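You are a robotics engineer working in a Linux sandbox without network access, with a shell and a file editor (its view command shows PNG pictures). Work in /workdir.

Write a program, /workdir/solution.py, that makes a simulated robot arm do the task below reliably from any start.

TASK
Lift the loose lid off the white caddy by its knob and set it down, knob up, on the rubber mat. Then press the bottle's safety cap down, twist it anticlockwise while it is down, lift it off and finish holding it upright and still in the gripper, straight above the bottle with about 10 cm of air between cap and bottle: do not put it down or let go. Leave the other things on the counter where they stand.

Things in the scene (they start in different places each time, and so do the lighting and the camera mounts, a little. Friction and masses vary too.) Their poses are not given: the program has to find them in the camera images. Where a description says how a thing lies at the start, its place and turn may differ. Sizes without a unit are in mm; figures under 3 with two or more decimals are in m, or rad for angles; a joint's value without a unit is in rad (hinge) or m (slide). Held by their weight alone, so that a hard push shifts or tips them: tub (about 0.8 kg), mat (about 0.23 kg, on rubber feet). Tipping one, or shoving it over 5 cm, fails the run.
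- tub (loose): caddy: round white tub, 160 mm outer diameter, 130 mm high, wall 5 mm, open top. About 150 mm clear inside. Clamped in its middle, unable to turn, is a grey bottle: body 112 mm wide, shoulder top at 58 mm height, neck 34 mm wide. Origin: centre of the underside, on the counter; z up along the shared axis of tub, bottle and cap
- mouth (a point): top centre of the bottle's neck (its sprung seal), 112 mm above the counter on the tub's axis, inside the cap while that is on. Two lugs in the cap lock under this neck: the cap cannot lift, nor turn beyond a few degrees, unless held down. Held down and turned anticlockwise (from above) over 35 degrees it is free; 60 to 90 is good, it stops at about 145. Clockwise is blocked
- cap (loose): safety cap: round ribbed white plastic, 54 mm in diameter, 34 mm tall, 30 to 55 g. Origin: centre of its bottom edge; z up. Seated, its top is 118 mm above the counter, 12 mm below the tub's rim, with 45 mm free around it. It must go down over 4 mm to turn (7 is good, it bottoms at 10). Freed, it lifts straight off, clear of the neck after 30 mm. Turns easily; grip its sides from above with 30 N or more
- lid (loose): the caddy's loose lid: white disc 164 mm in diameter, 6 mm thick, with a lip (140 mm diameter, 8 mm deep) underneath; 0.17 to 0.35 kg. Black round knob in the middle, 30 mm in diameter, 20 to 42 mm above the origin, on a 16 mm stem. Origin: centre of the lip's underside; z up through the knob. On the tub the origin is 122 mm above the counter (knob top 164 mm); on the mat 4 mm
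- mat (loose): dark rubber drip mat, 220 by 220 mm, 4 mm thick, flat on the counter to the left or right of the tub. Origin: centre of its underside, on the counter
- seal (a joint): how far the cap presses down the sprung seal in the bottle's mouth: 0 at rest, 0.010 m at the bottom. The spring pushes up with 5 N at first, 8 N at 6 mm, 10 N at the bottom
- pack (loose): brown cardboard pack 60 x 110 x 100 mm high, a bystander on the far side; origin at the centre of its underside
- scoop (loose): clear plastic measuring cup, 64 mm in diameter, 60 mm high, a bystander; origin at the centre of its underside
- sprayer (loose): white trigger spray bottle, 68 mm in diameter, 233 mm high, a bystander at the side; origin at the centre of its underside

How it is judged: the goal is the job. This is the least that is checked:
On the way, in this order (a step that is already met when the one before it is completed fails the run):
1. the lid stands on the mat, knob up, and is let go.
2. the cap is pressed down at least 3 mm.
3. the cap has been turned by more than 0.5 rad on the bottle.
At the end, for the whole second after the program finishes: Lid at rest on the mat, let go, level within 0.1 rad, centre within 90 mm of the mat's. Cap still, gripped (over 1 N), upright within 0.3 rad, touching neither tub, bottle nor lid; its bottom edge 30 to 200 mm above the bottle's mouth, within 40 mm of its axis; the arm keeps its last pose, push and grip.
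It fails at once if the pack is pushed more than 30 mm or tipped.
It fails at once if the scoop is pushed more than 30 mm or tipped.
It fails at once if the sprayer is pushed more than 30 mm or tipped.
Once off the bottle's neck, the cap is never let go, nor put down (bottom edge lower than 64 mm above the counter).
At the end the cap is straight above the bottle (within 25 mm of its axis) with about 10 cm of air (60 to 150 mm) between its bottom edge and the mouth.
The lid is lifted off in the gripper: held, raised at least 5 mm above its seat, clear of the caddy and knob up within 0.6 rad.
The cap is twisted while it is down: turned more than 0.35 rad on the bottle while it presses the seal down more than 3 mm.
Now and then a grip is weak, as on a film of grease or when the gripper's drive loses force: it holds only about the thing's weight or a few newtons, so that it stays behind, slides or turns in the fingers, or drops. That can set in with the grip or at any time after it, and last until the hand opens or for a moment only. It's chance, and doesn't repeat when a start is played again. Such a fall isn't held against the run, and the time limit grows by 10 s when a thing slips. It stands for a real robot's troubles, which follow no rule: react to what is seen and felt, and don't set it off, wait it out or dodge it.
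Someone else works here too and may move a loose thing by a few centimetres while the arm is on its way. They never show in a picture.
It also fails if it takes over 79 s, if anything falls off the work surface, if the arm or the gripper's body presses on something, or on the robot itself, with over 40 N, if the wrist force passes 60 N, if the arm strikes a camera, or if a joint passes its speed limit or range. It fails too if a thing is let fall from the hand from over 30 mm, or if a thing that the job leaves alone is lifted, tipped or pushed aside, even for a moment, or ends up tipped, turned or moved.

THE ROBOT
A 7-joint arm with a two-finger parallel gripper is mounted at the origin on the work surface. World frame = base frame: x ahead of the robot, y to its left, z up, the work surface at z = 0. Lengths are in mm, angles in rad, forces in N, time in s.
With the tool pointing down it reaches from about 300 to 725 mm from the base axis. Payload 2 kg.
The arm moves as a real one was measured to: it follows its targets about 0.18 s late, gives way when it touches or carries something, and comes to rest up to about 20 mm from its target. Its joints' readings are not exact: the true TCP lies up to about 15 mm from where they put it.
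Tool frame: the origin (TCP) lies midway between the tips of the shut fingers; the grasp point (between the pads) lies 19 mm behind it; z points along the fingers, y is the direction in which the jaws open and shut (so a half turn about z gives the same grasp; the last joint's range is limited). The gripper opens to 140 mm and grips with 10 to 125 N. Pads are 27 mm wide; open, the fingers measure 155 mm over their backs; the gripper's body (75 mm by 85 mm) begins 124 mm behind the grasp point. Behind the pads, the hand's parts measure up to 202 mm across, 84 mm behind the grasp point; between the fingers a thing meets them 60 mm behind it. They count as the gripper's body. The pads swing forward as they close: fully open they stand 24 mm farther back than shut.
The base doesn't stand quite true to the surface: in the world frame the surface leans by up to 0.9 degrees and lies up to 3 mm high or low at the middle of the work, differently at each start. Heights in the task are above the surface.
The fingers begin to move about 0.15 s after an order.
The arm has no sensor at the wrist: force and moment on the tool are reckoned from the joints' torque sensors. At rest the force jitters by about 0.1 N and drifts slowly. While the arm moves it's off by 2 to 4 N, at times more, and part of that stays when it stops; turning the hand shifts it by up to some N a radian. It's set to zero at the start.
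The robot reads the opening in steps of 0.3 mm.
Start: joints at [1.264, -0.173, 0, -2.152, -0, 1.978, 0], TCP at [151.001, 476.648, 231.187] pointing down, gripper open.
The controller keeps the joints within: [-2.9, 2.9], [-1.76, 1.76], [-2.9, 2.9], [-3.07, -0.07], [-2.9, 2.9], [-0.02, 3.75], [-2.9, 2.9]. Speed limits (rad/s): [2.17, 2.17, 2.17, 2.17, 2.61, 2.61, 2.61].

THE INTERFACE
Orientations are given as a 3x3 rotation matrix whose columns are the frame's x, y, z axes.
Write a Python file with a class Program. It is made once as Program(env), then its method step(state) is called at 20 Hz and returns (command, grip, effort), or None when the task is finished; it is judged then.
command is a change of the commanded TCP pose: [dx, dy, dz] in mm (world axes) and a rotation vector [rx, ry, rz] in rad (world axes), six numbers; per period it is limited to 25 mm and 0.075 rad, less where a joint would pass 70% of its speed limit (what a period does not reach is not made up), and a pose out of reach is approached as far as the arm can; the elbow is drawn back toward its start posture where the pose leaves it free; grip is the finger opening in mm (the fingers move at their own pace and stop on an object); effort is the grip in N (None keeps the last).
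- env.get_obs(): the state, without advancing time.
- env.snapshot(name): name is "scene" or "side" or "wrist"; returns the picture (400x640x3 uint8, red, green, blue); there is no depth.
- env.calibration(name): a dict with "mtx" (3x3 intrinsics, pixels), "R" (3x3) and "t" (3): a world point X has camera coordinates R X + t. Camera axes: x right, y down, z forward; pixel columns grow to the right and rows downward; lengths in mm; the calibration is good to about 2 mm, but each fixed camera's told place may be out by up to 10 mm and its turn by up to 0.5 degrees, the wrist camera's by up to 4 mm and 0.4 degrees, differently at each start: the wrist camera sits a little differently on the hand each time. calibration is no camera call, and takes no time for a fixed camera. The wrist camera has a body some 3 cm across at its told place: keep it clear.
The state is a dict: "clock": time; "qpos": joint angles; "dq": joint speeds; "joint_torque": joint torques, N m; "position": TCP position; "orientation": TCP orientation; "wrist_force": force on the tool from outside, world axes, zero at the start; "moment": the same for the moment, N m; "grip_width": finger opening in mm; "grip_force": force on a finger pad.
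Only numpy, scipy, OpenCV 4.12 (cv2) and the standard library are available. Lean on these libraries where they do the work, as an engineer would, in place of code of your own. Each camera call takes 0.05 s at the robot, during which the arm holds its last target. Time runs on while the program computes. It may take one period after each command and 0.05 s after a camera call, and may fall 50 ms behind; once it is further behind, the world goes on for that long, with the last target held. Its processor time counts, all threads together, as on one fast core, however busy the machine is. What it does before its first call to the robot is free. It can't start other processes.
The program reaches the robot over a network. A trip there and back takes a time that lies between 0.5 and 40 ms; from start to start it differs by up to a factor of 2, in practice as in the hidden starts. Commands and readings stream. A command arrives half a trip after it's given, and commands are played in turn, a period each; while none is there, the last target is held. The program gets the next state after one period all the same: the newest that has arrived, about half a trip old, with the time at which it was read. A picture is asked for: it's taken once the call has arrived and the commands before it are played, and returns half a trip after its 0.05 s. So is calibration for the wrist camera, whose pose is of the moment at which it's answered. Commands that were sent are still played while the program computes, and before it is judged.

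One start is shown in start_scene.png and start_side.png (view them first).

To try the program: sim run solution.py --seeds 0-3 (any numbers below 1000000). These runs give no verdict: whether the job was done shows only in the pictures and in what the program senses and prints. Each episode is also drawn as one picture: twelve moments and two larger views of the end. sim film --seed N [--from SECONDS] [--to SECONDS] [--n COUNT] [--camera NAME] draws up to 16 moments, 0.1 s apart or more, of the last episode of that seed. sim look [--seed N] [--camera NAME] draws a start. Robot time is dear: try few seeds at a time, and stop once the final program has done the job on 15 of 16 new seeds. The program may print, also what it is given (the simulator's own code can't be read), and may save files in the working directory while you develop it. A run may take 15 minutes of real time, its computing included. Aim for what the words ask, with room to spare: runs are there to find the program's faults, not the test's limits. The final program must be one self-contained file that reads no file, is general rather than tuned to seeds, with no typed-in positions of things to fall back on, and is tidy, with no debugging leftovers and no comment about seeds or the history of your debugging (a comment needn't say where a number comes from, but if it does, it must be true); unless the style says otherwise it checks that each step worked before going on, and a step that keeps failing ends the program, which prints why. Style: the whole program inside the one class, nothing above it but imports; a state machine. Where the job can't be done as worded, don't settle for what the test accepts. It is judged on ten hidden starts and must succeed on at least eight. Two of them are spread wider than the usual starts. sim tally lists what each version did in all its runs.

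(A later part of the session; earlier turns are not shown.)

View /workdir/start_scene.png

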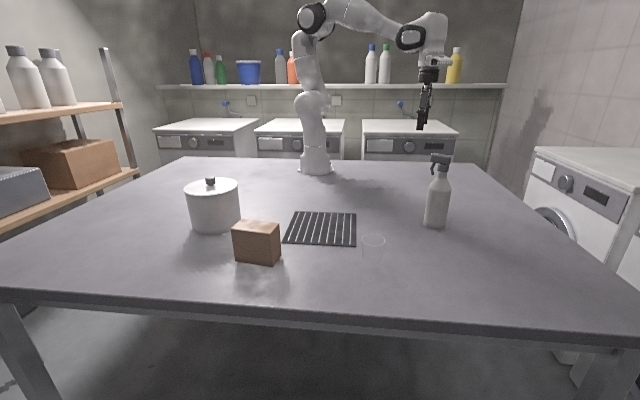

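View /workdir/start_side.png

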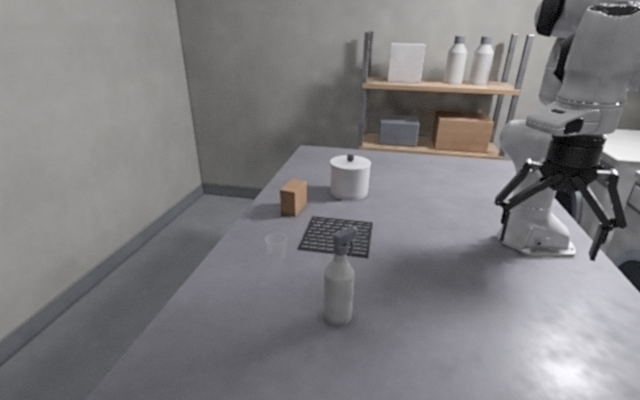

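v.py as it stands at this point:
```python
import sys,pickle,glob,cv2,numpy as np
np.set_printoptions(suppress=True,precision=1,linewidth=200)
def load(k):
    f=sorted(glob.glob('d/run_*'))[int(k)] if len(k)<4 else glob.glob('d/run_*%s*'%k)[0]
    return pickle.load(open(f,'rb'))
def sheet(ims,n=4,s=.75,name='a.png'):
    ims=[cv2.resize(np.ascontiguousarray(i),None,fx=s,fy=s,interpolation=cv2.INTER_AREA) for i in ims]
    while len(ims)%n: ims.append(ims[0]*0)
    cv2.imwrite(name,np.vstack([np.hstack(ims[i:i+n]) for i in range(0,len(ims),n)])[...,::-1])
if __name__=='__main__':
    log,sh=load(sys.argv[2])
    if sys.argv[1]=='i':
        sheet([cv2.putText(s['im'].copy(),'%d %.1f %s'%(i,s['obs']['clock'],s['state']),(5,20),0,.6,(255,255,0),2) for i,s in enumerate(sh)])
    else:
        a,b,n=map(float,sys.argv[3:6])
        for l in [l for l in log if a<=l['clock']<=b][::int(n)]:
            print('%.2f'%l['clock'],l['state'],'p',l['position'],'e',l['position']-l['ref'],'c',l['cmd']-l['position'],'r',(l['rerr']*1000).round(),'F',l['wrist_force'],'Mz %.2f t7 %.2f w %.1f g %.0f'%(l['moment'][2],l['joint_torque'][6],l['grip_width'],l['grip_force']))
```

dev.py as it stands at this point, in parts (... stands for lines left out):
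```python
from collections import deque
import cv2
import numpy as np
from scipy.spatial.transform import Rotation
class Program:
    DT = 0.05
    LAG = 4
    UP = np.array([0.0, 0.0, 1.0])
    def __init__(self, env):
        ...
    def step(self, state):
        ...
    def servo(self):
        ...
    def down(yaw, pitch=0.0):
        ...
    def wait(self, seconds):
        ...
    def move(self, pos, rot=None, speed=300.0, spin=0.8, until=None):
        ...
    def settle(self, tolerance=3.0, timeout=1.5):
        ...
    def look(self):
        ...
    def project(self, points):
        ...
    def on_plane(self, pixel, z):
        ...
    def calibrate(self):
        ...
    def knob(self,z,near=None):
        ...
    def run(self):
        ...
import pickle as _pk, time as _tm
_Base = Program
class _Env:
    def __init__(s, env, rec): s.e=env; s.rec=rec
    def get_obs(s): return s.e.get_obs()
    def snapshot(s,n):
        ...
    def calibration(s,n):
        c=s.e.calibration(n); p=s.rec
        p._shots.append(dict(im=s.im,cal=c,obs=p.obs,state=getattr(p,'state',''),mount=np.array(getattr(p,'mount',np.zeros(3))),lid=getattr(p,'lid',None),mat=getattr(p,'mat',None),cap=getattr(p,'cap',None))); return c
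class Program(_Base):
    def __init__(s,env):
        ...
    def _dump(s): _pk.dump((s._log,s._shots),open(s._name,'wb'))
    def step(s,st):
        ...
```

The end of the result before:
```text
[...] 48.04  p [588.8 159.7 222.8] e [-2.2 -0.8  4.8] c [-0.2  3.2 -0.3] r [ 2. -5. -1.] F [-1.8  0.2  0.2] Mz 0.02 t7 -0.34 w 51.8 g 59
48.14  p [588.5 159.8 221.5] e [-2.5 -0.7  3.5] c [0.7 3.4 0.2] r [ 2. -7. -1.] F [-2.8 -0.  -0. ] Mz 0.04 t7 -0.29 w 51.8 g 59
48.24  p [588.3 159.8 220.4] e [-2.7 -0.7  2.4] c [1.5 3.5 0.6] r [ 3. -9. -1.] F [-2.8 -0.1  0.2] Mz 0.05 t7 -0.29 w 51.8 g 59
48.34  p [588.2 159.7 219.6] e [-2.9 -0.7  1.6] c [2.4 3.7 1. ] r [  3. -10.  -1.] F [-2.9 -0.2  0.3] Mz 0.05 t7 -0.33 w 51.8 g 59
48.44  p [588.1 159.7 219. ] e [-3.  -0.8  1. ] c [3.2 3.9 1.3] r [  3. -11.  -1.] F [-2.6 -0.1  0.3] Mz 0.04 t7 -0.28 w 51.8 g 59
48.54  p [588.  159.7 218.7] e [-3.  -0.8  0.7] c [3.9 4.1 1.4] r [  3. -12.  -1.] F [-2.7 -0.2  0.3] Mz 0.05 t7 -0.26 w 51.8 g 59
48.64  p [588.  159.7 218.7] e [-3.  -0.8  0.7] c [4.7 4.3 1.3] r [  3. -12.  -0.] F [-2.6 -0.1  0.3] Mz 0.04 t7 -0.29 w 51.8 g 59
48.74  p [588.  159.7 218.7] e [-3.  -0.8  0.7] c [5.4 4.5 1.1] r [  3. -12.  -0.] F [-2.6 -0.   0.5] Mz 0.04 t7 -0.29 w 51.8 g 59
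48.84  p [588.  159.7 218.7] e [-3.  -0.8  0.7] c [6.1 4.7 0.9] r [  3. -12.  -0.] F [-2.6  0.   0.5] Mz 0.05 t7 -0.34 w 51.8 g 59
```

```bash
cd /workdir; cat > solution.py <<'E'
from collections import Counter, deque

import cv2
import numpy as np
from scipy.optimize import least_squares
from scipy.spatial.transform import Rotation


class Program:
    """Moves the caddy's lid to the mat, then takes the safety cap off the bottle and holds it.

    A state machine: each state is a generator that yields once per control period and
    returns the name of the next state. Things are measured with the wrist camera, in the
    frame of the arm's own readings, so that the readings' errors cancel. Units: mm, rad, N, s.
    """

    DT = 0.05
    UP = np.array([0.0, 0.0, 1.0])
    MAX_VISITS = 5

    # Sizes of the things.
    LID_RADIUS, LID_THICKNESS = 82.0, 14.0
    KNOB_RADIUS, KNOB_MIDDLE, KNOB_TOP = 15.0, 17.0, 28.0  # heights above the lid's top face
    MAT_SIDE, MAT_TOP = 220.0, 4.0
    TUB_RADIUS, RIM_TOP, SEATED_LID_TOP = 80.0, 130.0, 136.0
    CAP_RADIUS, CAP_HEIGHT, CAP_TOP, MOUTH = 27.0, 34.0, 118.0, 112.0

    # The hand and how it is used.
    OPEN_TIPS = np.array([[-13.1, 70.0, -24.0], [-13.1, -70.0, -24.0]])  # corners nearest the camera
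    CLEAR_ROWS = 205  # picture rows that the fingers never cover
    KNOB_OPENING, CAP_OPENING, GRIP_FORCE = 70.0, 80.0, 60.0
    KNOB_TIP_HEIGHT = 5.0  # fingertips above the lid's top face
    CAP_TIP_DEPTH = 31.0  # fingertips below the cap's top
    PRESS_FORCE, PULL_LIMIT = 11.0, 4.5
    TWIST, TWIST_ENOUGH = np.radians(75), np.radians(50)
    AIR_GAP = 100.0

    def __init__(self, env):
        cv2.setNumThreads(1)
        self.env = env
        self.rng = np.random.default_rng(0)
        self.states = {state.__name__: state for state in (
            self.calibrate, self.survey,
            self.approach_lid, self.grip_lid, self.lift_lid, self.carry_lid, self.place_lid,
            self.inspect_lid, self.recover_lid,
            self.approach_cap, self.grip_cap, self.press_cap, self.twist_cap, self.free_cap,
            self.hold_cap, self.recover_cap)}
        self.state, self.activity = "calibrate", None
        self.visits = Counter()
        self.trouble = ""
        self.opening = 140.0

        self.ref_pos = self.ref_rot = self.cmd_pos = self.cmd_rot = self.recent_refs = None
        self.trim = np.zeros(6)
        self.trimming = np.ones(6)
        self.mount_error = np.zeros(3)

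        self.lid = None  # centre of the lid's top face
        self.lid_normal = self.UP
        self.mat = None  # centre of the mat's top face
        self.tub = None  # centre of the tub's underside
        self.cap = None  # centre of the cap's top face
        self.locked_stripe = None  # direction of the stripe on the cap while that is locked
        self.turned = 0.0

    # ------------------------------------------------------------------ state machine

    def step(self, state):
        self.obs = state
        self.pos = np.array(state["position"], float)
        self.rot = Rotation.from_matrix(state["orientation"])
        self.force_up = state["wrist_force"][2]
        if self.ref_pos is None:
            self.ref_pos = self.cmd_pos = self.pos
            self.ref_rot = self.cmd_rot = self.rot
            self.recent_refs = deque([(self.pos, self.rot)], maxlen=4)
        while self.state in self.states:
            if self.activity is None:
                self.visits[self.state] += 1
                if self.visits[self.state] > self.MAX_VISITS:
                    self.state = self.report(f"{self.state} keeps failing: {self.trouble}", "failed")
                    break
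                self.activity = self.states[self.state]()
            try:
                next(self.activity)
                return self.servo(), self.opening, self.GRIP_FORCE
            except StopIteration as end:
                self.state, self.activity = end.value, None
        print("Job done." if self.state == "done" else f"Gave up: {self.trouble}.")
        return None

    def report(self, trouble, next_state):
        self.trouble = trouble
        print(f"{self.obs['clock']:.1f} s: {trouble}")
        return next_state

    # ------------------------------------------------------------------ states: getting ready

    def calibrate(self):
        """Corrects the wrist camera's told place so that it sees the fingertips where they are."""
        self.look()
        rows, targets = [], []
        for tip, inward in zip(self.pos + self.rot.apply(self.OPEN_TIPS), (1, -1)):
            u, v = np.round(self.project(tip)).astype(int) - 16
            patch = cv2.GaussianBlur(self.gray[v:v + 33, u:u + 33], (0, 0), 0.7).astype(np.uint8)
            ys, xs = np.nonzero(cv2.threshold(patch, 0, 1, cv2.THRESH_BINARY_INV | cv2.THRESH_OTSU)[1])
            i = np.argmax(inward * xs - ys)
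            corner = cv2.cornerSubPix(self.gray, np.float32([[[u + xs[i], v + ys[i]]]]),
                                      (4, 4), (-1, -1), (3, 20, 0.01))[0, 0]
            x, y, _ = np.linalg.solve(self.mtx, np.r_[corner, 1.0])
            rows.append(np.array([[1, 0, -x], [0, 1, -y]]))
            targets.append(-rows[-1] @ self.cam_rot @ (tip - self.eye))
        error = np.linalg.lstsq(np.vstack(rows), np.hstack(targets), rcond=None)[0]
        if np.linalg.norm(error) < 8:
            self.mount_error = error
        else:
            self.report("fingertips not recognised, using the camera's told place", None)
        yield from self.move(self.pos + [50, -50, 130])
        return "survey"

    def survey(self):
        """Looks over the arm's workspace from high up until both lid and mat have been seen."""
        for bearing, reach, pitch in ((0, 520, 0.25), (-0.45, 520, 0.25), (0.45, 520, 0.25), (0, 520, 0.05)):
            rot = self.pointing_down(bearing, pitch)
            yield from self.move([reach * np.cos(bearing), reach * np.sin(bearing), 440], rot, speed=500, spin=1.2)
            yield from self.settle(tolerance=20)
            self.look()
            middle = (320, self.CLEAR_ROWS / 2)
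            if self.lid is None and self.find_lid(self.on_plane(middle, self.SEATED_LID_TOP), reach=450):
                self.tub = self.lid - self.SEATED_LID_TOP * self.UP
            if self.mat is None:
                self.find_mat(self.on_plane(middle, self.MAT_TOP), reach=480, min_seen=0.5)
            if self.lid is not None and self.mat is not None:
                return "approach_lid"
        return self.report(f"the {'lid' if self.lid is None else 'mat'} is nowhere to be seen", "failed")

    # ------------------------------------------------------------------ states: the lid

    def approach_lid(self):
        """Measures the lid from above, with the fingers out of the camera's way."""
        self.opening = self.KNOB_OPENING
        expected = self.lid
        yield from self.view(np.r_[expected[:2], max(expected[2] + 90, self.tub[2] + 190)])
        if not self.find_lid(expected, reach=120):
            return self.report("the lid is not where it was seen", "recover_lid")
        if np.linalg.norm((self.lid - expected)[:2]) > 35:
            return self.report("the lid has been moved", "approach_lid")
        if self.visits["lift_lid"] == 0:
            self.tub = self.lid - self.SEATED_LID_TOP * self.UP
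        return "grip_lid"

    def grip_lid(self):
        """Steps down onto the knob, measuring it again at each step, and shuts the fingers."""
        rot = self.knob_grasp_rotation()
        normal = self.lid_normal
        for height, tolerance in ((self.KNOB_TOP + 18, 3.5), (self.KNOB_TIP_HEIGHT, 2.5)):
            expected = self.lid
            if not (yield from self.reach_for(self.lid + height * normal, rot, tolerance)):
                yield from self.withdraw()
                return self.report("the fingers met something on the way to the knob", "approach_lid")
            self.look()
            if not self.find_lid(expected, reach=40) or np.linalg.norm(self.lid - expected) > 9:
                yield from self.withdraw()
                return self.report("the knob is not between the fingers", "approach_lid")
        if not (yield from self.grip(self.KNOB_RADIUS)):
            return self.report("the grip missed the knob", "recover_lid")
        return "lift_lid"

    def lift_lid(self):
        """Raises the lid clear of the tub's rim and makes sure that it came along."""
        self.trimming[:] = 1
        lid_bottom = max(self.tub[2] + self.RIM_TOP + 35, self.lid[2] + 25)
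        goal = np.r_[self.pos[:2], lid_bottom + self.LID_THICKNESS + self.KNOB_TIP_HEIGHT]
        x_axis = self.ref_rot.apply([1, 0, 0])
        level = self.pointing_down(np.arctan2(x_axis[1], x_axis[0]))
        yield from self.move(goal, level, speed=160, until=self.lid_lost)
        yield from self.settle(tolerance=10)
        if self.lid_lost():
            return self.report("the lid slid out of the fingers", "recover_lid")
        self.look()
        if not self.find_lid_in_hand() or self.lid[2] < self.tub[2] + self.RIM_TOP + self.LID_THICKNESS + 10:
            self.report("the lid hangs low in the fingers", None)
            yield from self.move(self.ref_pos + 15 * self.UP, until=self.lid_lost)
        return "carry_lid"

    def carry_lid(self):
        """Takes the lid to just above the mat's centre, looking for the mat again on the way down."""
        rot = self.pointing_down(self.bearing(self.mat))
        for height in (self.ref_pos[2], self.mat[2] + 90):
            yield from self.move(np.r_[self.mat[:2], height], rot, speed=330, until=self.lid_lost)
            if self.lid_lost():
                return self.report("the lid fell on the way to the mat", "recover_lid")
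        yield from self.settle(tolerance=12)
        self.look()
        if not self.find_lid_in_hand() and self.lid_lost():
            return self.report("the lid fell above the mat", "recover_lid")
        if not self.find_mat(self.mat, reach=90, min_seen=0.1):
            self.report("the mat is hidden, going by where it was last seen", None)
        return "place_lid"

    def place_lid(self):
        """Lowers the lid until the mat is felt, and lets go."""
        hang = self.pos - self.lid + self.LID_THICKNESS * self.UP
        yield from self.move(self.mat + hang + 20 * self.UP, until=self.lid_lost)
        yield from self.settle(tolerance=8, timeout=0.5)
        self.trimming[2] = 0
        carried = self.force_up

        def touching():
            return self.force_up > carried + 3.5

        yield from self.creep(-70, speed=30, until=lambda: touching() or self.lid_lost())
        if self.lid_lost():
            return self.report("the lid slid out just above the mat", "recover_lid")
        if not touching():
            return self.report("the mat was not felt under the lid", "carry_lid")
        self.lid = self.pos - hang + self.LID_THICKNESS * self.UP
        self.ref_pos = np.r_[self.ref_pos[:2], self.pos[2]]
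        yield from self.release(self.KNOB_OPENING)
        yield from self.withdraw()
        return "inspect_lid"

    def inspect_lid(self):
        """Checks from above that the lid stands level and wholly on the mat."""
        yield from self.view(np.r_[self.lid[:2], self.tub[2] + 200])
        if not self.find_lid(self.lid, reach=120):
            return self.report("the lid is not where it was left", "recover_lid")
        self.find_mat(self.mat, reach=90, min_seen=0.1)
        offset = self.lid - self.mat
        if np.linalg.norm(offset[:2]) > 40 or offset[2] > 40 or self.lid_normal[2] < 1:
            return self.report("the lid is not standing well on the mat", "grip_lid")
        return "approach_cap"

    def recover_lid(self):
        """Opens the hand and searches for the lid, at any height from the counter to the rim."""
        yield from self.release(self.KNOB_OPENING)
        last_held = self.pos
        yield from self.withdraw()
        between = (self.tub + self.mat) / 2
        for spot, height in ((last_held, 280), (between, 400), (self.mat, 400), (self.tub, 400)):
            yield from self.view(np.r_[spot[:2], height])
            for z in (self.SEATED_LID_TOP, self.LID_THICKNESS, 75):
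                if self.find_lid(np.r_[spot[:2], self.tub[2] + z], reach=350):
                    return "inspect_lid" if np.linalg.norm(self.lid - self.mat) < 60 else "approach_lid"
        return self.report("the lid is not lying knob up anywhere in sight", "failed")

    # ------------------------------------------------------------------ states: the cap

    def approach_cap(self):
        """Measures the cap from above, with the fingers out of the camera's way."""
        self.opening = self.CAP_OPENING
        expected = self.tub + self.CAP_TOP * self.UP
        yield from self.view(expected + 85 * self.UP)
        if not self.find_cap(expected, reach=90):
            return self.report("the cap is not to be seen on the bottle", "approach_cap")
        self.tub = self.cap - self.CAP_TOP * self.UP
        if np.linalg.norm(self.cap - expected) > 35:
            return self.report("the tub has been moved", "approach_cap")
        return "grip_cap"

    def grip_cap(self):
        """Steps down around the cap, measuring it again at each step, and shuts the fingers."""
        rot = self.pointing_down(self.bearing(self.cap))
        for height, tolerance in ((25, 3.0), (-self.CAP_TIP_DEPTH, 2.5)):
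            expected = self.cap
            if not (yield from self.reach_for(self.cap + height * self.UP, rot, tolerance)):
                yield from self.withdraw()
                return self.report("the fingers met something on the way to the cap", "approach_cap")
            self.look()
            if not self.find_cap(expected, reach=30) or np.linalg.norm(self.cap - expected) > 7:
                yield from self.withdraw()
                return self.report("the cap is not between the fingers", "approach_cap")
        self.tub = self.cap - self.CAP_TOP * self.UP
        self.measure_turn(self.turned)
        if not (yield from self.grip(self.CAP_RADIUS)):
            return self.report("the grip missed the cap", "recover_cap")
        self.grip_height, self.unloaded = self.pos[2], self.force_up
        return "press_cap" if self.turned < self.TWIST_ENOUGH else "free_cap"

    def press_cap(self):
        """Pushes the cap down against the seal's spring."""
        def travel():
            return self.grip_height - self.pos[2]

        yield from self.creep(-60, speed=25, until=lambda: self.force_up > self.unloaded + self.PRESS_FORCE
                              and travel() > 6 or self.force_up > self.unloaded + 20 or travel() > 14)
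        yield from self.wait(0.2)
        if travel() > 14:
            return self.report("the fingers slid down the cap", "recover_cap")
        if travel() < 5:
            return self.report("the cap does not go down", "recover_cap")
        return "twist_cap"

    def twist_cap(self):
        """Turns the pressed cap anticlockwise and reads from its stripe how far it really went."""
        def sliding():
            return self.grip_height - self.pos[2] > 15

        before = self.rot
        twist = Rotation.from_rotvec((self.TWIST - self.turned) * self.UP)
        yield from self.move(self.ref_pos, twist * self.ref_rot, spin=1.0, until=sliding)
        yield from self.wait(0.25)
        self.look()
        self.find_cap(self.cap_in_hand(), reach=15)
        self.measure_turn(self.turned + (self.rot * before.inv()).as_rotvec()[2])
        if sliding() or self.turned < self.TWIST_ENOUGH:
            return self.report(f"the fingers slipped, the cap has turned {np.degrees(self.turned):.0f} degrees",
                               "recover_cap")
        return "free_cap"

    def free_cap(self):
        """Eases the cap up the neck, feeling whether the lugs still hold and seeing whether it follows."""
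        def snagged():
            return self.force_up < self.unloaded - self.PULL_LIMIT

        yield from self.move(np.r_[self.ref_pos[:2], self.grip_height])
        yield from self.creep(45, speed=20, until=lambda: snagged() or self.pos[2] > self.grip_height + 12)
        if self.pos[2] <= self.grip_height + 12:
            self.locked_stripe, self.turned = None, np.radians(15)
            return self.report("the cap is still locked", "recover_cap")
        yield from self.wait(0.25)
        self.look()
        if self.cap_lost() or self.cap_slip() > 7:
            return self.report("the cap stayed behind", "recover_cap")
        return "hold_cap"

    def hold_cap(self):
        """Raises the cap over the bottle's mouth and checks that it is there, in the hand and still."""
        self.trimming[:] = 1
        height = self.MOUTH + self.AIR_GAP + self.CAP_HEIGHT - self.CAP_TIP_DEPTH
        yield from self.move(np.r_[self.ref_pos[:2], self.tub[2] + height], speed=130, until=self.cap_lost)
        yield from self.settle(tolerance=6, timeout=1.0)
        self.trimming[:] = 0
        yield from self.wait(0.3)
        if self.cap_lost():
            return self.report("the cap slid out of the fingers", "recover_cap")
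        return "done"

    def recover_cap(self):
        """Takes the load off the fingers, opens them and backs out of the tub for a new grip."""
        self.ref_pos = self.pos
        yield from self.wait(0.3)
        yield from self.release(self.CAP_OPENING)
        yield from self.withdraw()
        return "approach_cap"

    # ------------------------------------------------------------------ motion

    def servo(self):
        """The next command: the reference pose plus an integral trim for joint friction and sag.

        The arm is compared with the reference of 0.2 s ago, and the trim rests along axes on
        which the reference moves fast.
        """
        def difference(pos_a, rot_a, pos_b, rot_b):
            return np.r_[pos_a - pos_b, (rot_a * rot_b.inv()).as_rotvec()]

        unit = np.repeat([1.0, 0.003], 3)
        error = difference(*self.recent_refs[0], self.pos, self.rot) / unit
        pace = difference(self.ref_pos, self.ref_rot, *self.recent_refs[0]) / unit
        error = np.clip(error - np.clip(error, -0.5, 0.5), -7, 7)
        self.trim += 0.14 * self.trimming * unit * error / (1 + (pace / 10) ** 2)
        self.trim = np.clip(self.trim, -30 * unit, 30 * unit)
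        self.recent_refs.append((self.ref_pos, self.ref_rot))

        command = difference(self.ref_pos + self.trim[:3], Rotation.from_rotvec(self.trim[3:]) * self.ref_rot,
                             self.cmd_pos, self.cmd_rot)
        command /= max(1.0, np.linalg.norm(command[:3]) / 24.9, np.linalg.norm(command[3:]) / 0.074)
        self.cmd_pos = self.cmd_pos + command[:3]
        self.cmd_rot = Rotation.from_rotvec(command[3:]) * self.cmd_rot
        return command

    def wait(self, seconds):
        for _ in range(round(seconds / self.DT)):
            yield

    def move(self, pos, rot=None, speed=400.0, spin=1.2, until=lambda: False):
        """Leads the reference along a straight minimum-jerk path; False if `until` stopped it."""
        start_pos, start_rot = self.ref_pos, self.ref_rot
        shift = np.asarray(pos, float) - start_pos
        turn = np.zeros(3) if rot is None else (rot * start_rot.inv()).as_rotvec()
        length = np.linalg.norm(shift)
        seconds = max(1.875 * length / speed, 1.875 * np.linalg.norm(turn) / spin, np.sqrt(length / 110), self.DT)
        for t in np.linspace(0, 1, int(np.ceil(seconds / self.DT)) + 1)[1:]:
            if until():
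                return False
            share = t ** 3 * (10 - 15 * t + 6 * t * t)
            self.ref_pos = start_pos + share * shift
            self.ref_rot = Rotation.from_rotvec(share * turn) * start_rot
            yield
        return True

    def creep(self, rise, speed, until):
        """Leads the reference up or down at a steady speed until the condition holds."""
        for _ in range(round(abs(rise) / speed / self.DT)):
            if until():
                return
            self.ref_pos = self.ref_pos + np.sign(rise) * speed * self.DT * self.UP
            yield

    def settle(self, tolerance, timeout=1.5, until=lambda: False):
        yield from self.wait(0.15)
        for _ in range(round(timeout / self.DT)):
            if until() or (np.linalg.norm(self.ref_pos - self.pos) < tolerance and np.abs(self.obs["dq"]).max() < 0.04):
                return
            yield

    def view(self, point):
        """Takes a picture from a little beyond `point`, so that what is below it is in plain view."""
        bearing = self.bearing(point)
        goal = point + 35 * np.array([np.cos(bearing), np.sin(bearing), 0])
        yield from self.move(goal, self.pointing_down(bearing))
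        yield from self.settle(tolerance=15)
        self.look()

    def reach_for(self, pos, rot, tolerance):
        """Moves carefully to a pose; False if the hand met something."""
        free = self.force_up

        def blocked():
            return self.force_up > free + 6

        if (yield from self.move(pos, rot, speed=150, until=blocked)):
            yield from self.settle(tolerance, until=blocked)
        if blocked():
            self.ref_pos = self.pos
        return not blocked()

    def withdraw(self):
        """Rises straight up until the fingertips are above the caddy."""
        self.trimming[:] = 1
        yield from self.move(np.r_[self.ref_pos[:2], max(self.ref_pos[2] + 35, self.tub[2] + 165)])

    def grip(self, radius):
        """Shuts the fingers, with the trim at rest; True if they stopped on something of this radius."""
        self.trimming[:] = 0
        self.opening = 0.0
        yield from self.wait(0.6)
        self.ref_pos = self.pos
        return abs(self.obs["grip_width"] - 2 * radius) < 7

    def release(self, opening):
        self.trimming[:] = 0
        self.opening = opening
        for _ in range(30):
            yield
            if self.obs["grip_width"] > opening - 3:
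                return

    def lid_lost(self):
        return self.obs["grip_width"] < 2 * self.KNOB_RADIUS - 10

    def cap_lost(self):
        return self.obs["grip_width"] < 2 * self.CAP_RADIUS - 12

    @staticmethod
    def bearing(point):
        return np.arctan2(point[1], point[0])

    @staticmethod
    def pointing_down(yaw, pitch=0.0):
        return Rotation.from_euler("ZYX", [yaw, -pitch, np.pi])

    def tilt_to(self, normal):
        return Rotation.align_vectors([normal], [self.UP])[0]

    def knob_grasp_rotation(self):
        """Square to the lid; for a lid that lies beside the tub, with the hand's flat side to the tub."""
        yaw = self.bearing(self.lid)
        offset = self.lid - self.tub
        if offset[2] < self.RIM_TOP - 20 and np.linalg.norm(offset[:2]) < 210:
            yaw += (self.bearing(offset) - yaw + np.pi / 2) % np.pi - np.pi / 2
        return self.tilt_to(self.lid_normal) * self.pointing_down(yaw)

    # ------------------------------------------------------------------ camera geometry

    def look(self):
        self.gray = cv2.cvtColor(self.env.snapshot("wrist"), cv2.COLOR_RGB2GRAY).astype(np.float32)
        calibration = self.env.calibration("wrist")
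        self.mtx, self.cam_rot = np.array(calibration["mtx"]), np.array(calibration["R"])
        self.eye = -self.cam_rot.T @ (calibration["t"] + self.mount_error)

    def project(self, points):
        pixels = (points - self.eye) @ (self.mtx @ self.cam_rot).T
        return pixels[..., :2] / pixels[..., 2:]

    def on_plane(self, pixel, z):
        ray = np.linalg.solve(self.mtx @ self.cam_rot, np.r_[pixel, 1.0])
        return self.eye + ray * (z - self.eye[2]) / ray[2]

    def plan_view(self, image, centre, half_side, scale, axes=np.eye(3)[:2]):
        """The image laid flat on a plane about `centre`, and a map from its (row, column) to the world."""
        n = int(half_side / scale)
        corner = centre - n * scale * axes.sum(axis=0)
        homography = self.mtx @ self.cam_rot @ np.c_[scale * axes.T, corner - self.eye]
        view = cv2.warpPerspective(image, homography, (2 * n + 1, 2 * n + 1),
                                   flags=cv2.INTER_LINEAR | cv2.WARP_INVERSE_MAP)
        return view, lambda row, column: corner + scale * (column * axes[0] + row * axes[1])

    # ------------------------------------------------------------------ finding things

    def find_spot(self, centre, reach, radius, surround, bright):
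        """The level disc near `centre` that stands out most from a ring around it, or None."""
        scale = radius / 6
        view, to_world = self.plan_view(self.gray, centre, reach + surround, scale)
        inside = cv2.GaussianBlur(view, (0, 0), 2.5)
        smooth = cv2.GaussianBlur(view, (0, 0), 0.8)
        angles = np.arange(12) * np.pi / 6
        shifts = np.round(surround / scale * np.c_[np.cos(angles), np.sin(angles)]).astype(int)
        ring = np.sort([np.roll(smooth, shift, (0, 1)) for shift in shifts], axis=0)
        contrast = (inside - ring[-4]) * (ring[0] > 0) if bright else ring[1] - inside
        contrast[cv2.erode(view, np.ones((13, 13), np.uint8)) == 0] = 0
        best = np.unravel_index(np.argmax(contrast), contrast.shape)
        return to_world(*best) if contrast[best] > 15 else None

    def fit_circle(self, centre, radius, band, normal=UP):
        """Fits the edge of a bright disc that lies within `band` of the given circle.

        Returns its centre on the given plane and its apparent radius there, or None.
        """
        axes = self.tilt_to(normal).as_matrix().T[:2]
        angles = np.linspace(0, 2 * np.pi, 120, endpoint=False)
        rays = np.c_[np.cos(angles), np.sin(angles)]
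        radii = np.arange(radius - band, radius + band, 0.25)
        grid = rays[:, None] * radii[:, None]
        pixels = self.project(centre + grid @ axes).astype(np.float32)
        polar = cv2.remap(self.gray, pixels, None, cv2.INTER_LINEAR, borderMode=cv2.BORDER_REPLICATE)
        fall = -np.gradient(cv2.GaussianBlur(polar, (0, 0), 2.5, sigmaY=0.3), axis=1)
        peaks = (fall == cv2.dilate(fall, np.ones((1, 13), np.uint8))) & (fall > 0.4)
        peaks[:, [0, -1]] = False
        points = grid[peaks]
        if len(points) < 40:
            return None

        trios = points[self.rng.integers(len(points), size=(1500, 3))]
        system = np.concatenate([2 * trios, np.ones((len(trios), 3, 1))], axis=2) + 1e-6 * np.eye(3)
        x, y, c = np.linalg.solve(system, (trios ** 2).sum(axis=2, keepdims=True))[..., 0].T
        circles = np.c_[x, y, np.sqrt(np.abs(c + x * x + y * y))]
        circles = circles[(np.hypot(x, y) < band) & (np.abs(circles[:, 2] - radius) < band)]
        if len(circles) == 0:
            return None

        def misfit(circle):
            return np.linalg.norm(points - circle[..., None, :2], axis=-1) - circle[..., 2:]

        best = circles[np.argmax(np.exp(-misfit(circles) ** 2).sum(axis=1))]
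        points = points[np.abs(misfit(best)) < 1.5]
        if len(points) < 45:
            return None
        fit = least_squares(misfit, best, loss="soft_l1", f_scale=0.3).x
        return centre + fit[:2] @ axes, fit[2]

    def knob_centre(self, guess):
        """Moves `guess`, at its height, to the centroid of the knob's dark outline."""
        view, to_world = self.plan_view(self.gray, guess, 34, 0.5)
        middle = len(view) // 2
        level = 0.65 * np.median(view[middle - 16:middle + 16, middle - 16:middle + 16]) + 0.35 * np.percentile(view, 70)
        labels = cv2.connectedComponents(cv2.morphologyEx(np.uint8(view < level), cv2.MORPH_CLOSE, np.ones((5, 5))))[1]
        if labels[middle, middle] == 0:
            return guess
        return to_world(*np.mean(np.nonzero(labels == labels[middle, middle]), axis=1))

    def find_lid(self, expected, reach):
        """Finds the lid by its knob; its outline gives its distance, and the two together its tilt."""
        knob = self.find_spot(expected + self.KNOB_MIDDLE * self.UP, reach, self.KNOB_RADIUS, 29, bright=False)
        if knob is None:
            return False
        knob = self.knob_centre(knob)
        centre, normal = knob - self.KNOB_MIDDLE * self.UP, self.UP
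        for band in (24, 10, 6):
            circle = self.fit_circle(centre, self.LID_RADIUS, band, normal)
            if circle is None:
                return False
            centre = self.eye + (circle[0] - self.eye) * self.LID_RADIUS / circle[1]
            knob = self.on_plane(self.project(knob), centre[2] + self.KNOB_MIDDLE * normal[2])
            axis = (knob - centre) / np.linalg.norm(knob - centre)
            normal = axis if axis[2] < np.cos(0.2) else self.UP
            print('lid',centre,(knob-centre),end=';') if band==6 else 0 #DBG
        self.lid, self.lid_normal = centre, normal
        return True

    def find_lid_in_hand(self):
        """Measures how the lid hangs in the fingers; if that fails, takes it to hang as it was gripped."""
        self.lid = self.pos - self.KNOB_TIP_HEIGHT * self.UP
        circle = self.fit_circle(self.lid, self.LID_RADIUS, 14)
        if circle is not None:
            self.lid = self.eye + (circle[0] - self.eye) * self.LID_RADIUS / circle[1]
        print('inhand',self.lid-self.pos,end=';') #DBG
        return circle is not None

    def find_mat(self, expected, reach, min_seen):
        """Finds the dark square that best fits the part of the picture that fingers and lid leave free."""
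        free = np.zeros_like(self.gray)
        free[:self.CLEAR_ROWS] = 1
        if self.lid is not None:
            angles = np.linspace(0, 2 * np.pi, 36)
            outline = self.lid + (self.LID_RADIUS + 4) * np.c_[np.cos(angles), np.sin(angles), 0 * angles]
            cv2.fillPoly(free, [np.int32(self.project(outline))], 0)
        rib = int(12 * self.mtx[0, 0] / (self.eye[2] - expected[2])) | 1
        ribless = cv2.morphologyEx(self.gray, cv2.MORPH_OPEN, np.ones((rib, rib), np.uint8))
        darkness = free * np.clip(10 * (0.7 - ribless / float(np.median(ribless[free > 0]))), -1, 1)

        scale = 4.0
        side = round(self.MAT_SIDE / scale)
        candidates = []
        for angle in np.radians(np.arange(0, 90, 5)):
            axes = Rotation.from_rotvec(angle * self.UP).as_matrix().T[:2]
            view, to_world = self.plan_view(darkness, expected, reach + self.MAT_SIDE / 2, scale, axes)
            inner, outer = (cv2.boxFilter(view, -1, (n, n), normalize=False, borderType=cv2.BORDER_CONSTANT)
                            for n in (side, side + 8))
            _, score, _, (column, row) = cv2.minMaxLoc(2 * inner - outer)
            candidates.append((score, inner[row, column] / side ** 2, tuple(to_world(row, column))))
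        _, seen, centre = max(candidates)
        print('mat',np.array(centre),'%.2f'%seen,end=';') #DBG
        if seen < min_seen:
            return False
        self.mat = np.array(centre)
        return True

    def find_cap(self, expected, reach):
        """Finds the cap's white top at the expected height."""
        spot = self.find_spot(expected, reach, self.CAP_RADIUS, 36, bright=True)
        circle = None if spot is None else self.fit_circle(spot, self.CAP_RADIUS, 11)
        print('cap',circle,end=';') #DBG
        if circle is None or abs(circle[1] - self.CAP_RADIUS) > 2.5:
            return False
        self.cap = circle[0]
        return True

    def cap_in_hand(self):
        return self.pos + self.CAP_TIP_DEPTH * self.UP

    def cap_slip(self):
        """How far the cap's top, judged by its apparent size, lies below where it was gripped."""
        circle = self.fit_circle(self.cap_in_hand(), self.CAP_RADIUS, 8)
        print('slip',circle and (circle[0]-self.pos,circle[1]),end=';') #DBG
        if circle is None:
            return 0.0
        return (self.eye[2] - circle[0][2]) * (self.CAP_RADIUS / circle[1] - 1)

    def measure_turn(self, expected):
        """Updates how far the cap has turned from the dark stripe on its top, or else takes `expected`."""
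        view, _ = self.plan_view(self.gray, self.cap, 30, 0.5)
        stripe = cv2.morphologyEx(view, cv2.MORPH_BLACKHAT, cv2.getStructuringElement(cv2.MORPH_ELLIPSE, (15, 15)))
        stripe *= cv2.circle(np.zeros_like(view), (60, 60), 44, 1, -1)
        _, labels, stats, _ = cv2.connectedComponentsWithStats(np.uint8(stripe > max(10, 0.4 * stripe.max())))
        self.turned = expected
        if len(stats) < 2:
            return
        moments = cv2.moments(np.uint8(labels == 1 + np.argmax(stats[1:, cv2.CC_STAT_AREA])))
        spread = complex(moments["mu20"] - moments["mu02"], 2 * moments["mu11"])
        if moments["m00"] < 100 or abs(spread) < 0.8 * (moments["mu20"] + moments["mu02"]):
            print('nostripe') #DBG
            return
        direction = np.angle(spread) / 2
        if self.locked_stripe is None:
            self.locked_stripe = direction - expected
        self.turned = (direction - self.locked_stripe + 0.4) % np.pi - 0.4
        print('turned %.0f exp %.0f'%(np.degrees(self.turned),np.degrees(expected)),end=';') #DBG
E
cat > off.py <<'E'
from v import *
from solution import Program
from scipy.spatial.transform import Rotation
import time
class E:
    def snapshot(s,n): return s.s['im']
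    def calibration(s,n): return s.s['cal']
def at(s,mount=None):
    e=E(); e.s=s; p=Program(e); p.obs=s['obs']; p.pos=np.array(p.obs['position']); p.rot=Rotation.from_matrix(p.obs['orientation']); p.mount_error=s['mount']; p.look(); return p
if __name__=='__main__':
  log,sh=load('0')
  for i,s in enumerate(sh):
    p=at(s); t=time.process_time(); print(i,p.pos,end=' ')
    if i==1: p.find_lid(p.on_plane((320,100),136),450); p.find_mat(p.on_plane((320,100),4),480,.5)
    if i in(2,3,4): p.find_lid(np.array([590,160,136.]),100)
    if i in(5,6,7,8,9): p.find_lid_in_hand()
    if i==10: p.find_lid(np.array([600,-140,25.]),100)
    if i in(7,8,9,10): p.find_mat(np.array([600,-140,12.]),90,.1)
    if i in(11,12,13): p.find_cap(np.array([590,160,128.]),90); p.measure_turn(0); print(p.locked_stripe,end='')
    if i>13: p.find_cap(p.pos+[0,0,38],15); p.measure_turn(0); print(p.locked_stripe,end='');p.CAP_TIP_DEPTH=38; print(p.cap_slip(),end='')
    print(' t=%.3f'%(time.process_time()-t))
E
python3 off.py
```

```text
0 [150.7 475.6 229.7]  t=0.000
1 [544.1  -0.3 438.9] lid [591.6 152.  142.3] [ 0.6  1.  17. ];mat [ 616.4 -144.3    4. ] 1.00; t=0.056
2 [622.6 153.3 275.1] lid [587.7 157.5 141.4] [ 0.3  0.6 17. ]; t=0.021
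3 [592.1 161.2 192.8] lid [587.5 159.8 143.5] [ 1.7  0.6 17. ]; t=0.022
4 [591.9 160.5 141.3] lid [588.  161.5 143.8] [ 2.   0.4 17. ]; t=0.022
5 [595.4 161.2 146.9] inhand [-5.8 -1.9 -3.9]; t=0.006
6 [591.3 160.5 181.1] inhand [-5.7 -1.7 -3.2]; t=0.006
7 [ 608.  -142.5  183.8] inhand [-6.   1.3 -3.6];mat [ 608.  -139.3   12. ] 0.07; t=0.010
8 [ 608.2 -144.3   49.6] inhand [-6.5  1.2 -3. ];mat [ 607.6 -135.3   12. ] 0.19; t=0.011
9 [ 604.3 -143.6   26.5] inhand [-5.8  1.  -3.1];mat [ 607.6 -135.3   12. ] 0.17; t=0.010
10 [ 602.7 -143.3  220.7] lid [ 600.  -152.7   24.6] [ 1.5  0.1 17. ];mat [ 612.3 -142.9   12. ] 0.23; t=0.033
11 [624.4 160.  236. ] cap (array([585. , 156.7, 128. ]), np.float64(26.64925491764766));turned 0 exp 0;-1.1731105666783739 t=0.008
12 [590.6 160.2 166.8] cap (array([584.8, 158.8, 128. ]), np.float64(26.699240129294992));turned 0 exp 0;-1.1654002857293224 t=0.009
13 [592.7 160.6  89.9] cap (array([582.4, 160.6, 128. ]), np.float64(26.690076353679117));turned 0 exp 0;-1.161816165213054 t=0.009
14 [593.2 161.3  91.3] cap (array([582.7, 159. , 129.3]), np.float64(26.51865885198415));turned 0 exp 0;-1.1768705846375278slip (array([-5.6, -0.8, 38. ]), np.float64(28.390968519105552));-8.95627478894591 t=0.015
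15 [592.2 161.1  80.1] cap (array([582.3, 159. , 118.1]), np.float64(26.48188984708642));turned 0 exp 0;-1.178897223674857slip (array([ 3.4,  3.8, 38. ]), np.float64(26.612768929316996));2.6755579383187302 t=0.016
16 [595.  161.9  80.3] cap (array([594.3, 151.8, 118.3]), np.float64(26.387095358267935));turned 0 exp 0;0.14880034604622736slip (array([-0.5, -5.9, 38. ]), np.float64(28.757448508033768));-11.19447111834482 t=0.015
17 [588.4 159.6  92.4] cap (array([588.2, 150. , 130.4]), np.float64(26.483318432886183));turned 0 exp 0;0.11825519529817902slip (array([-0.4, -7.1, 38. ]), np.float64(27.950514076389673));-6.282722904135698 t=0.015
18 [588.3 159.7 218.7] cap (array([587.6, 181. , 256.7]), np.float64(28.763799795183274));nostripe
Noneslip (array([-0.5, -8.3, 38. ]), np.float64(26.98883606157841));0.07602982607261735 t=0.011
```

```bash
cd /workdir; python3 -c "
from v import *
log,sh=load('0')
sheet([sh[i]['im'][140:320,200:400] for i in (3,5,11,12,13,14,17,18)],4,2.4)"
```

View /workdir/a.png

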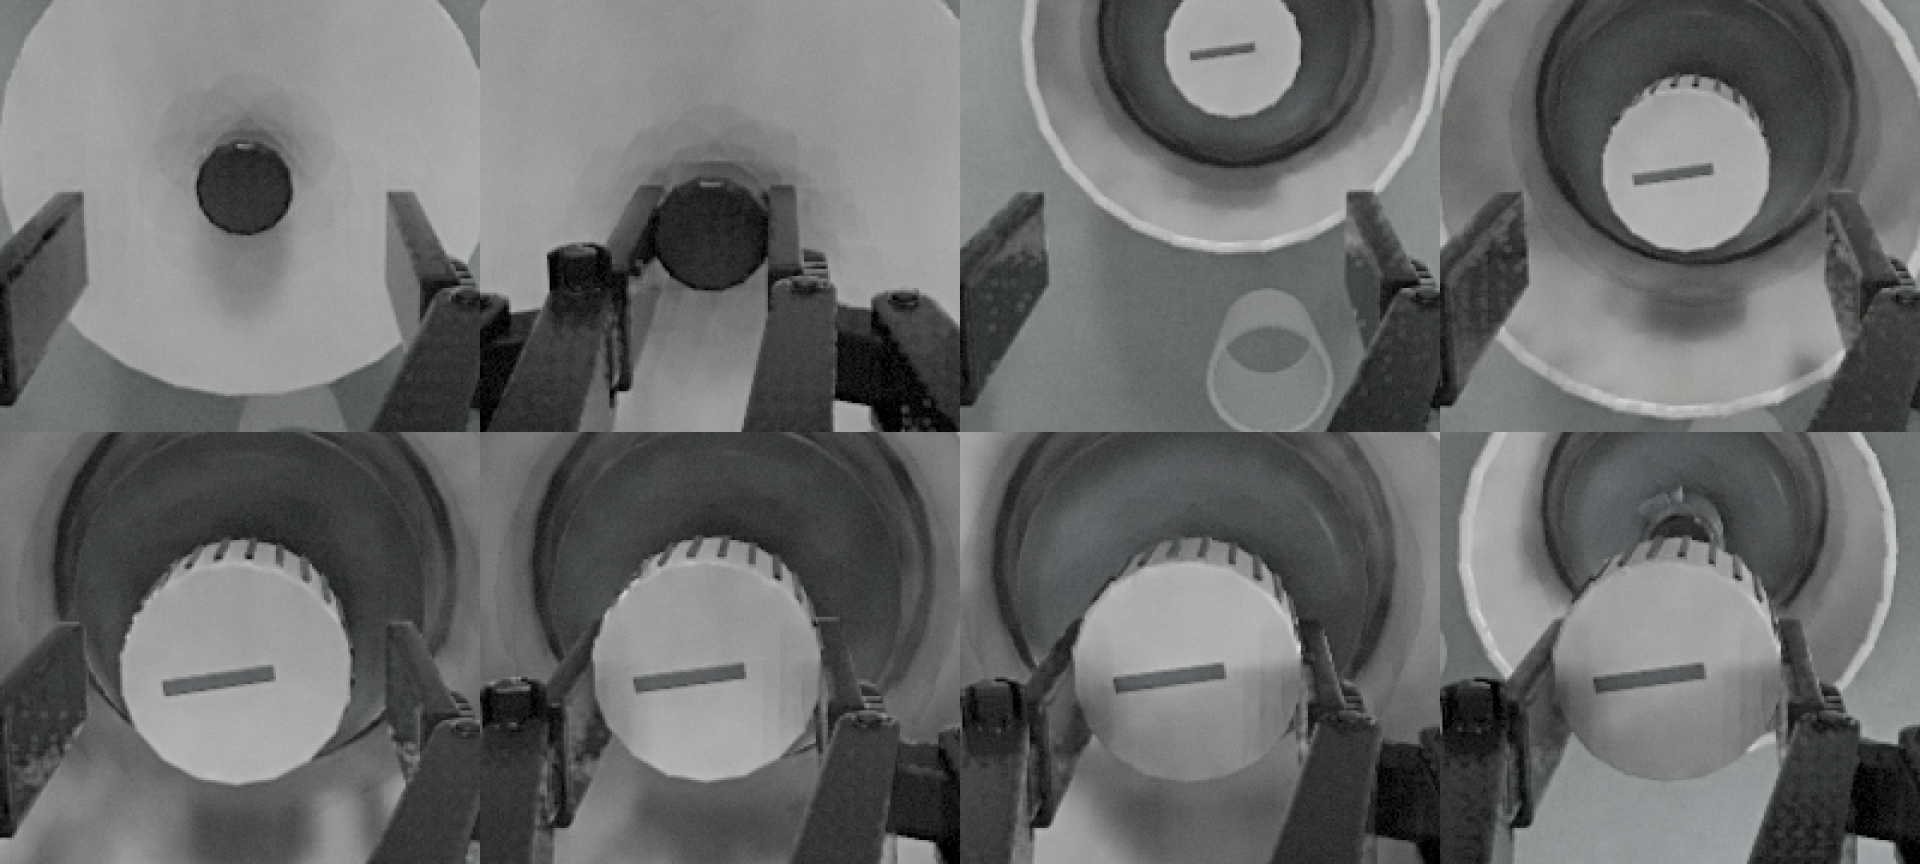

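```bash
cd /workdir; cat > ed.py <<'E'
import re
s=open('solution.py').read()
def rep(a,b,n=1):
    global s
    assert s.count(a)>=1,a
    s=s.replace(a,b)
def between(a,b,new):
    global s
    i=s.index(a); j=s.index(b,i) if b else len(s); s=s[:i]+new+s[j:]
def save(): open('solution.py','w').write(s)
E
python3 - <<'E'
from ed import *
rep("KNOB_TIP_HEIGHT = 5.0","KNOB_TIP_HEIGHT = 9.0")
rep("def fit_circle(self, centre, radius, band, normal=UP):","def fit_circle(self, centre, radius, band, normal=UP, size_band=np.inf):")
rep("(np.abs(circles[:, 2] - radius) < band)]","(np.abs(circles[:, 2] - radius) < min(band, size_band))]")
rep("self.fit_circle(spot, self.CAP_RADIUS, 11)","self.fit_circle(spot, self.CAP_RADIUS, 11, size_band=1.2)")
rep("""        self.find_cap(self.cap_in_hand(), reach=15)
        self.measure_turn(self.turned + (self.rot * before.inv()).as_rotvec()[2])""","""        self.measure_turn(self.turned + (self.rot * before.inv()).as_rotvec()[2])""")
rep("""        self.measure_turn(self.turned)
        if not (yield from self.grip(self.CAP_RADIUS)):
            return self.report("the grip missed the cap", "recover_cap")
        self.grip_height, self.unloaded = self.pos[2], self.force_up
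""","""        gripped = yield from self.grip(self.CAP_RADIUS)
        self.grip_height, self.unloaded = self.pos[2], self.force_up
        if not gripped:
            return self.report("no firm grip on the cap", "recover_cap")
        self.look()
        self.gripped_stripe = self.find_stripe()
        self.measure_turn(self.turned)
""")
rep('"the grip missed the knob"','"no firm grip on the knob"')
rep("self.pos[2] > self.grip_height + 12)","self.pos[2] > self.grip_height + 9)")
rep("self.pos[2] <= self.grip_height + 12","self.pos[2] <= self.grip_height + 9")
rep("""        if self.cap_lost() or self.cap_slip() > 7:
            return self.report("the cap stayed behind", "recover_cap")""","""        if not self.firm_grip(self.CAP_RADIUS) or self.cap_slip() > 5:
            return self.report("the cap does not follow the fingers", "recover_cap")""")
rep("""        self.ref_pos = self.pos
        yield from self.wait(0.3)
        yield from self.release(self.CAP_OPENING)""","""        if not self.cap_lost():
            yield from self.move(np.r_[self.ref_pos[:2], min(self.pos[2] + 5, self.grip_height)])
            yield from self.wait(0.2)
        yield from self.release(self.CAP_OPENING)""")
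rep("""        return abs(self.obs["grip_width"] - 2 * radius) < 7
""","""        return self.firm_grip(radius)

    def firm_grip(self, radius):
        return abs(self.obs["grip_width"] - 2 * radius) < 7 and self.obs["grip_force"] > self.GRIP_FORCE / 2
""")
rep("True if they stopped on something of this radius","True if they hold something of this radius")
rep("""        self.turned = 0.0

""","""        self.turned = 0.0
        self.gripped_stripe = self.grip_height = self.unloaded = None  # as they were when the cap was gripped

""")
rep("""            self.tub = self.lid - self.SEATED_LID_TOP * self.UP
        return "grip_lid\"""","""            self.tub = self.lid - self.SEATED_LID_TOP * self.UP
            self.mat[2] = self.tub[2] + self.MAT_TOP
        return "grip_lid\"""")
rep("self.mat + hang + 20 * self.UP","self.mat + hang + 22 * self.UP")
between("    def cap_in_hand(self)",None,'''    def find_stripe(self):
        """The dark stripe on the gripped cap: its place in the tool frame and its compass direction, or None."""
        view, to_world = self.plan_view(self.gray, self.pos + self.CAP_TIP_DEPTH * self.UP, 30, 0.5)
        dark = cv2.morphologyEx(view, cv2.MORPH_BLACKHAT, cv2.getStructuringElement(cv2.MORPH_ELLIPSE, (15, 15)))
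        dark *= cv2.circle(np.zeros_like(view), (60, 60), 44, 1, -1)
        _, labels, stats, _ = cv2.connectedComponentsWithStats(np.uint8(dark > max(8, 0.4 * dark.max())))
        if len(stats) < 2:
            return None
        m = cv2.moments(np.uint8(labels == 1 + np.argmax(stats[1:, cv2.CC_STAT_AREA])))
        stretch = complex(m["mu20"] - m["mu02"], 2 * m["mu11"])
        if m["m00"] < 150 or abs(stretch) < 0.85 * (m["mu20"] + m["mu02"]):
            print('NOSTRIPE',end=';') #DBG
            return None
        centre = to_world(m["m01"] / m["m00"], m["m10"] / m["m00"])
        return self.rot.inv().apply(centre - self.pos), np.angle(stretch) / 2

    def measure_turn(self, expected):
        """Updates how far the cap has turned since it was locked: by its stripe, or else as expected."""
        stripe = self.find_stripe()
        self.turned = expected
        if stripe is not None:
            if self.locked_stripe is None:
                self.locked_stripe = stripe[1] - expected
            self.turned = (stripe[1] - self.locked_stripe + 0.4) % np.pi - 0.4
        print('turned %.0f exp %.0f'%(np.degrees(self.turned),np.degrees(expected)),stripe and stripe[0],end=';') #DBG

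    def cap_slip(self):
        """How far the cap has sunk in the fingers: the camera, off to one side, sees its stripe shift."""
        stripe = self.find_stripe()
        if stripe is None or self.gripped_stripe is None:
            return 0.0
        sight = self.gripped_stripe[0] - self.rot.inv().apply(self.eye - self.pos)
        print('slip %.1f'%((self.gripped_stripe[0][0] - stripe[0][0]) * sight[2] / sight[0]),end=';') #DBG
        return (self.gripped_stripe[0][0] - stripe[0][0]) * sight[2] / sight[0]
''')
save()
E
sed -i "s/getattr(p,'mount',np.zeros(3))/p.mount_error/" wrap.txt
cat > go.sh <<'E'
cat solution.py wrap.txt $2 > dev.py; sim run dev.py --seeds $1
E
sh go.sh 0-3
```

```text
seed 0: ran (38.46 s, 0.07 s of it while the program computed)
  peaks (forces smoothed over 0.04 s; joint_speed as a share of its limit): {'wrist_N': 13.44, 'joint_speed': 0.37}
  printed:
    /workdir/d/run_1799216222205.pkl
    0.0 calibrate | 1.3 survey | lid [592.3 151.5 142.5] [ 0.5  0.9 17. ];mat [ 614.8 -145.3    4. ] 0.99;5.2 approach_lid | lid [587.3 158.9 141.6] [ 0.2  0.4 17. ];7.5 grip_lid | lid [588.4 160.3 143.5] [ 1.3  0.6 17. ];lid [586.5 161.  144.5] [ 1.9  0.5 17. ];12.3 lift_lid | inhand [-0.6 -0.8 -9.2];13.6 carry_lid | inhand [-0.8 -0.2 -9. ];mat [ 609.8 -133.7    9.6] 0.23;16.8 place_lid | 20.5 inspect_lid | lid [ 610.7 -140.    23.4] [ 0.9  0.3 17. ];mat [ 610.1 -137.7    9.6] 0.33;21.7 approach_cap | cap (array([588.4, 158.3, 123.6]), np.float64(27.094603766180665));23.6 grip_cap | cap (array([587.5, 160.2, 123.6]), np.float64(27.179294556633394));cap (array([586.6, 161.9, 123.6]), np.float64(27.3614388026604));turned 0 exp 0 [ -1.9   4.  -31. ];28.8 press_cap | 30.4 twist_cap | turned 75 exp 74 [ -1.9   3.9 -31. ];33.2 free_cap | slip -1.2;35.0 hold_cap | Job done.
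    37.1 done | 
seed 1: ran (29.11 s, 0.06 s of it while the program computed)
  peaks (forces smoothed over 0.04 s; joint_speed as a share of its limit): {'wrist_N': 1.5, 'joint_speed': 0.47}
  printed:
    /workdir/d/run_1799216222276.pkl
    0.0 calibrate | 1.3 survey | lid [ 559.8 -183.9  148. ] [ 0.3 -1.2 17. ];mat [595.6 265.1   4. ] 0.98;5.2 approach_lid | lid [ 556.2 -184.1  140.2] [ 1.  -0.7 17. ];8.6 grip_lid | lid [ 557.8 -182.5  141.6] [ 1.7 -2.9 17. ];lid [ 645.3 -134.   155.4] [-20.3   9.9   7.6];13.2 s: the knob is not between the fingers
    13.2 approach_lid | lid [ 556.7 -182.2  141.3] [ 0.1 -1.3 17. ];14.8 s: the lid has been moved
    lid [ 557.3 -182.8  140.3] [ 1.1 -1.1 17. ];16.4 grip_lid | 19.4 s: the knob is not between the fingers
    19.4 approach_lid | lid [ 556.9 -183.5  140.1] [ 0.7 -0.6 17. ];20.5 grip_lid | 23.6 s: the knob is not between the fingers
    23.6 approach_lid | lid [ 556.9 -183.5  139.9] [ 0.8 -0.6 17. ];24.7 grip_lid | 27.8 s: the knob is not between the fingers
    27.8 s: approach_lid keeps failing: the knob is not between the fingers
    Gave up: approach_lid keeps failing: the knob is not between the fingers.
    27.8 failed | 
seed 2: ran (47.63 s, 0.07 s of it while the program computed)
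  peaks (forces smoothed over 0.04 s; joint_speed as a share of its limit): {'wrist_N': 16.16, 'joint_speed': 0.37}; upsets: ['mat was moved 19 mm at 23.9 s']
  printed:
    /workdir/d/run_1799216222349.pkl
    0.0 calibrate | 1.3 survey | lid [573.7 184.9 141.8] [ 1.1  0.5 17. ];mat [ 612.2 -135.2    4. ] 0.97;5.2 approach_lid | lid [568.7 191.6 139.1] [ 0.8 -0.  17. ];7.5 grip_lid | lid [569.8 192.7 140.9] [ 2.1 -0.  17. ];lid [568.1 192.9 141.6] [ 2.2  0.1 17. ];12.5 s: no firm grip on the knob
    12.5 recover_lid | lid [569.2 189.9 138.8] [ 0.7 -0.3 17. ];14.9 approach_lid | lid [568.9 190.9 140.3] [ 1.2 -0.2 17. ];16.3 grip_lid | lid [569.  192.1 141.4] [ 2.  0. 17.];lid [567.5 192.4 141.8] [ 2.2 -0.1 17. ];21.1 lift_lid | inhand [ -0.9  -0.7 -10. ];22.3 carry_lid | inhand [-0.7  0.3 -9.7];mat [ 624.  -137.3    8.3] 0.11;25.8 place_lid | 29.8 inspect_lid | lid [ 626.5 -142.4   19.6] [ 0.  -0.3 17. ];mat [ 627.2 -141.9    8.3] 0.30;31.0 approach_cap | cap (array([569.5, 191.9, 122.3]), np.float64(27.120155838117544));33.0 grip_cap | cap (array([568.5, 193.5, 122.3]), np.float64(27.10763498117099));cap (array([567.7, 194.7, 122.3]), np.float64(27.200974544039028));turned 0 exp 0 [ -0.1   4.2 -31. ];37.9 press_cap | 39.6 twist_cap | turned 74 exp 74 [  0.1   4.  -31. ];42.3 free_cap | slip -1.5;44.2 hold_cap | Job done.
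    46.3 done | 
seed 3: ran (41.91 s, 0.07 s of it while the program computed)
  peaks (forces smoothed over 0.04 s; joint_speed as a share of its limit): {'wrist_N': 15.39, 'joint_speed': 0.37}; upsets: ['mat was moved 25 mm at 15.5 s']
  printed:
    /workdir/d/run_1799216222206.pkl
    0.0 calibrate | 1.3 survey | lid [ 519.4 -157.3  139.4] [-0.2 -0.2 17. ];mat [530.8 193.4   4. ] 0.98;5.2 approach_lid | lid [ 516.5 -156.1  133.3] [ 0.3  0.1 17. ];8.6 grip_lid | lid [ 517.4 -155.1  136.1] [ 0.7  0.1 17. ];lid [ 516.7 -153.6  135.8] [ 1.  -0.2 17. ];13.2 lift_lid | inhand [ -1.3  -0.1 -10.9];14.4 carry_lid | inhand [ -1.4  -1.1 -11.5];mat [508.1 225.8   1.3] 0.26;18.7 place_lid | 22.1 inspect_lid | lid [512.7 221.9  18.1] [ 0.5  0.3 17. ];mat [512.1 225.1   1.3] 0.32;23.3 approach_cap | cap (array([ 516.4, -155.8,  115.3]), np.float64(26.994350918154474));27.0 grip_cap | cap (array([ 517.6, -154.5,  115.3]), np.float64(27.135459478173907));cap (array([ 516.5, -152.4,  115.3]), np.float64(27.252761579514626));turned 0 exp 0 [  2.1  -1.8 -31. ];32.1 press_cap | 33.9 twist_cap | turned 74 exp 73 [  2.   -1.6 -31. ];36.7 free_cap | slip 0.3;38.5 hold_cap | Job done.
    40.6 done | 
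seed 0 drawn, picture: /workdir/pics/film_18_0.png
seed 1 drawn, picture: /workdir/pics/film_18_1.png
seed 2 drawn, picture: /workdir/pics/film_18_2.png
seed 3 drawn, picture: /workdir/pics/film_18_3.png
4 run
```

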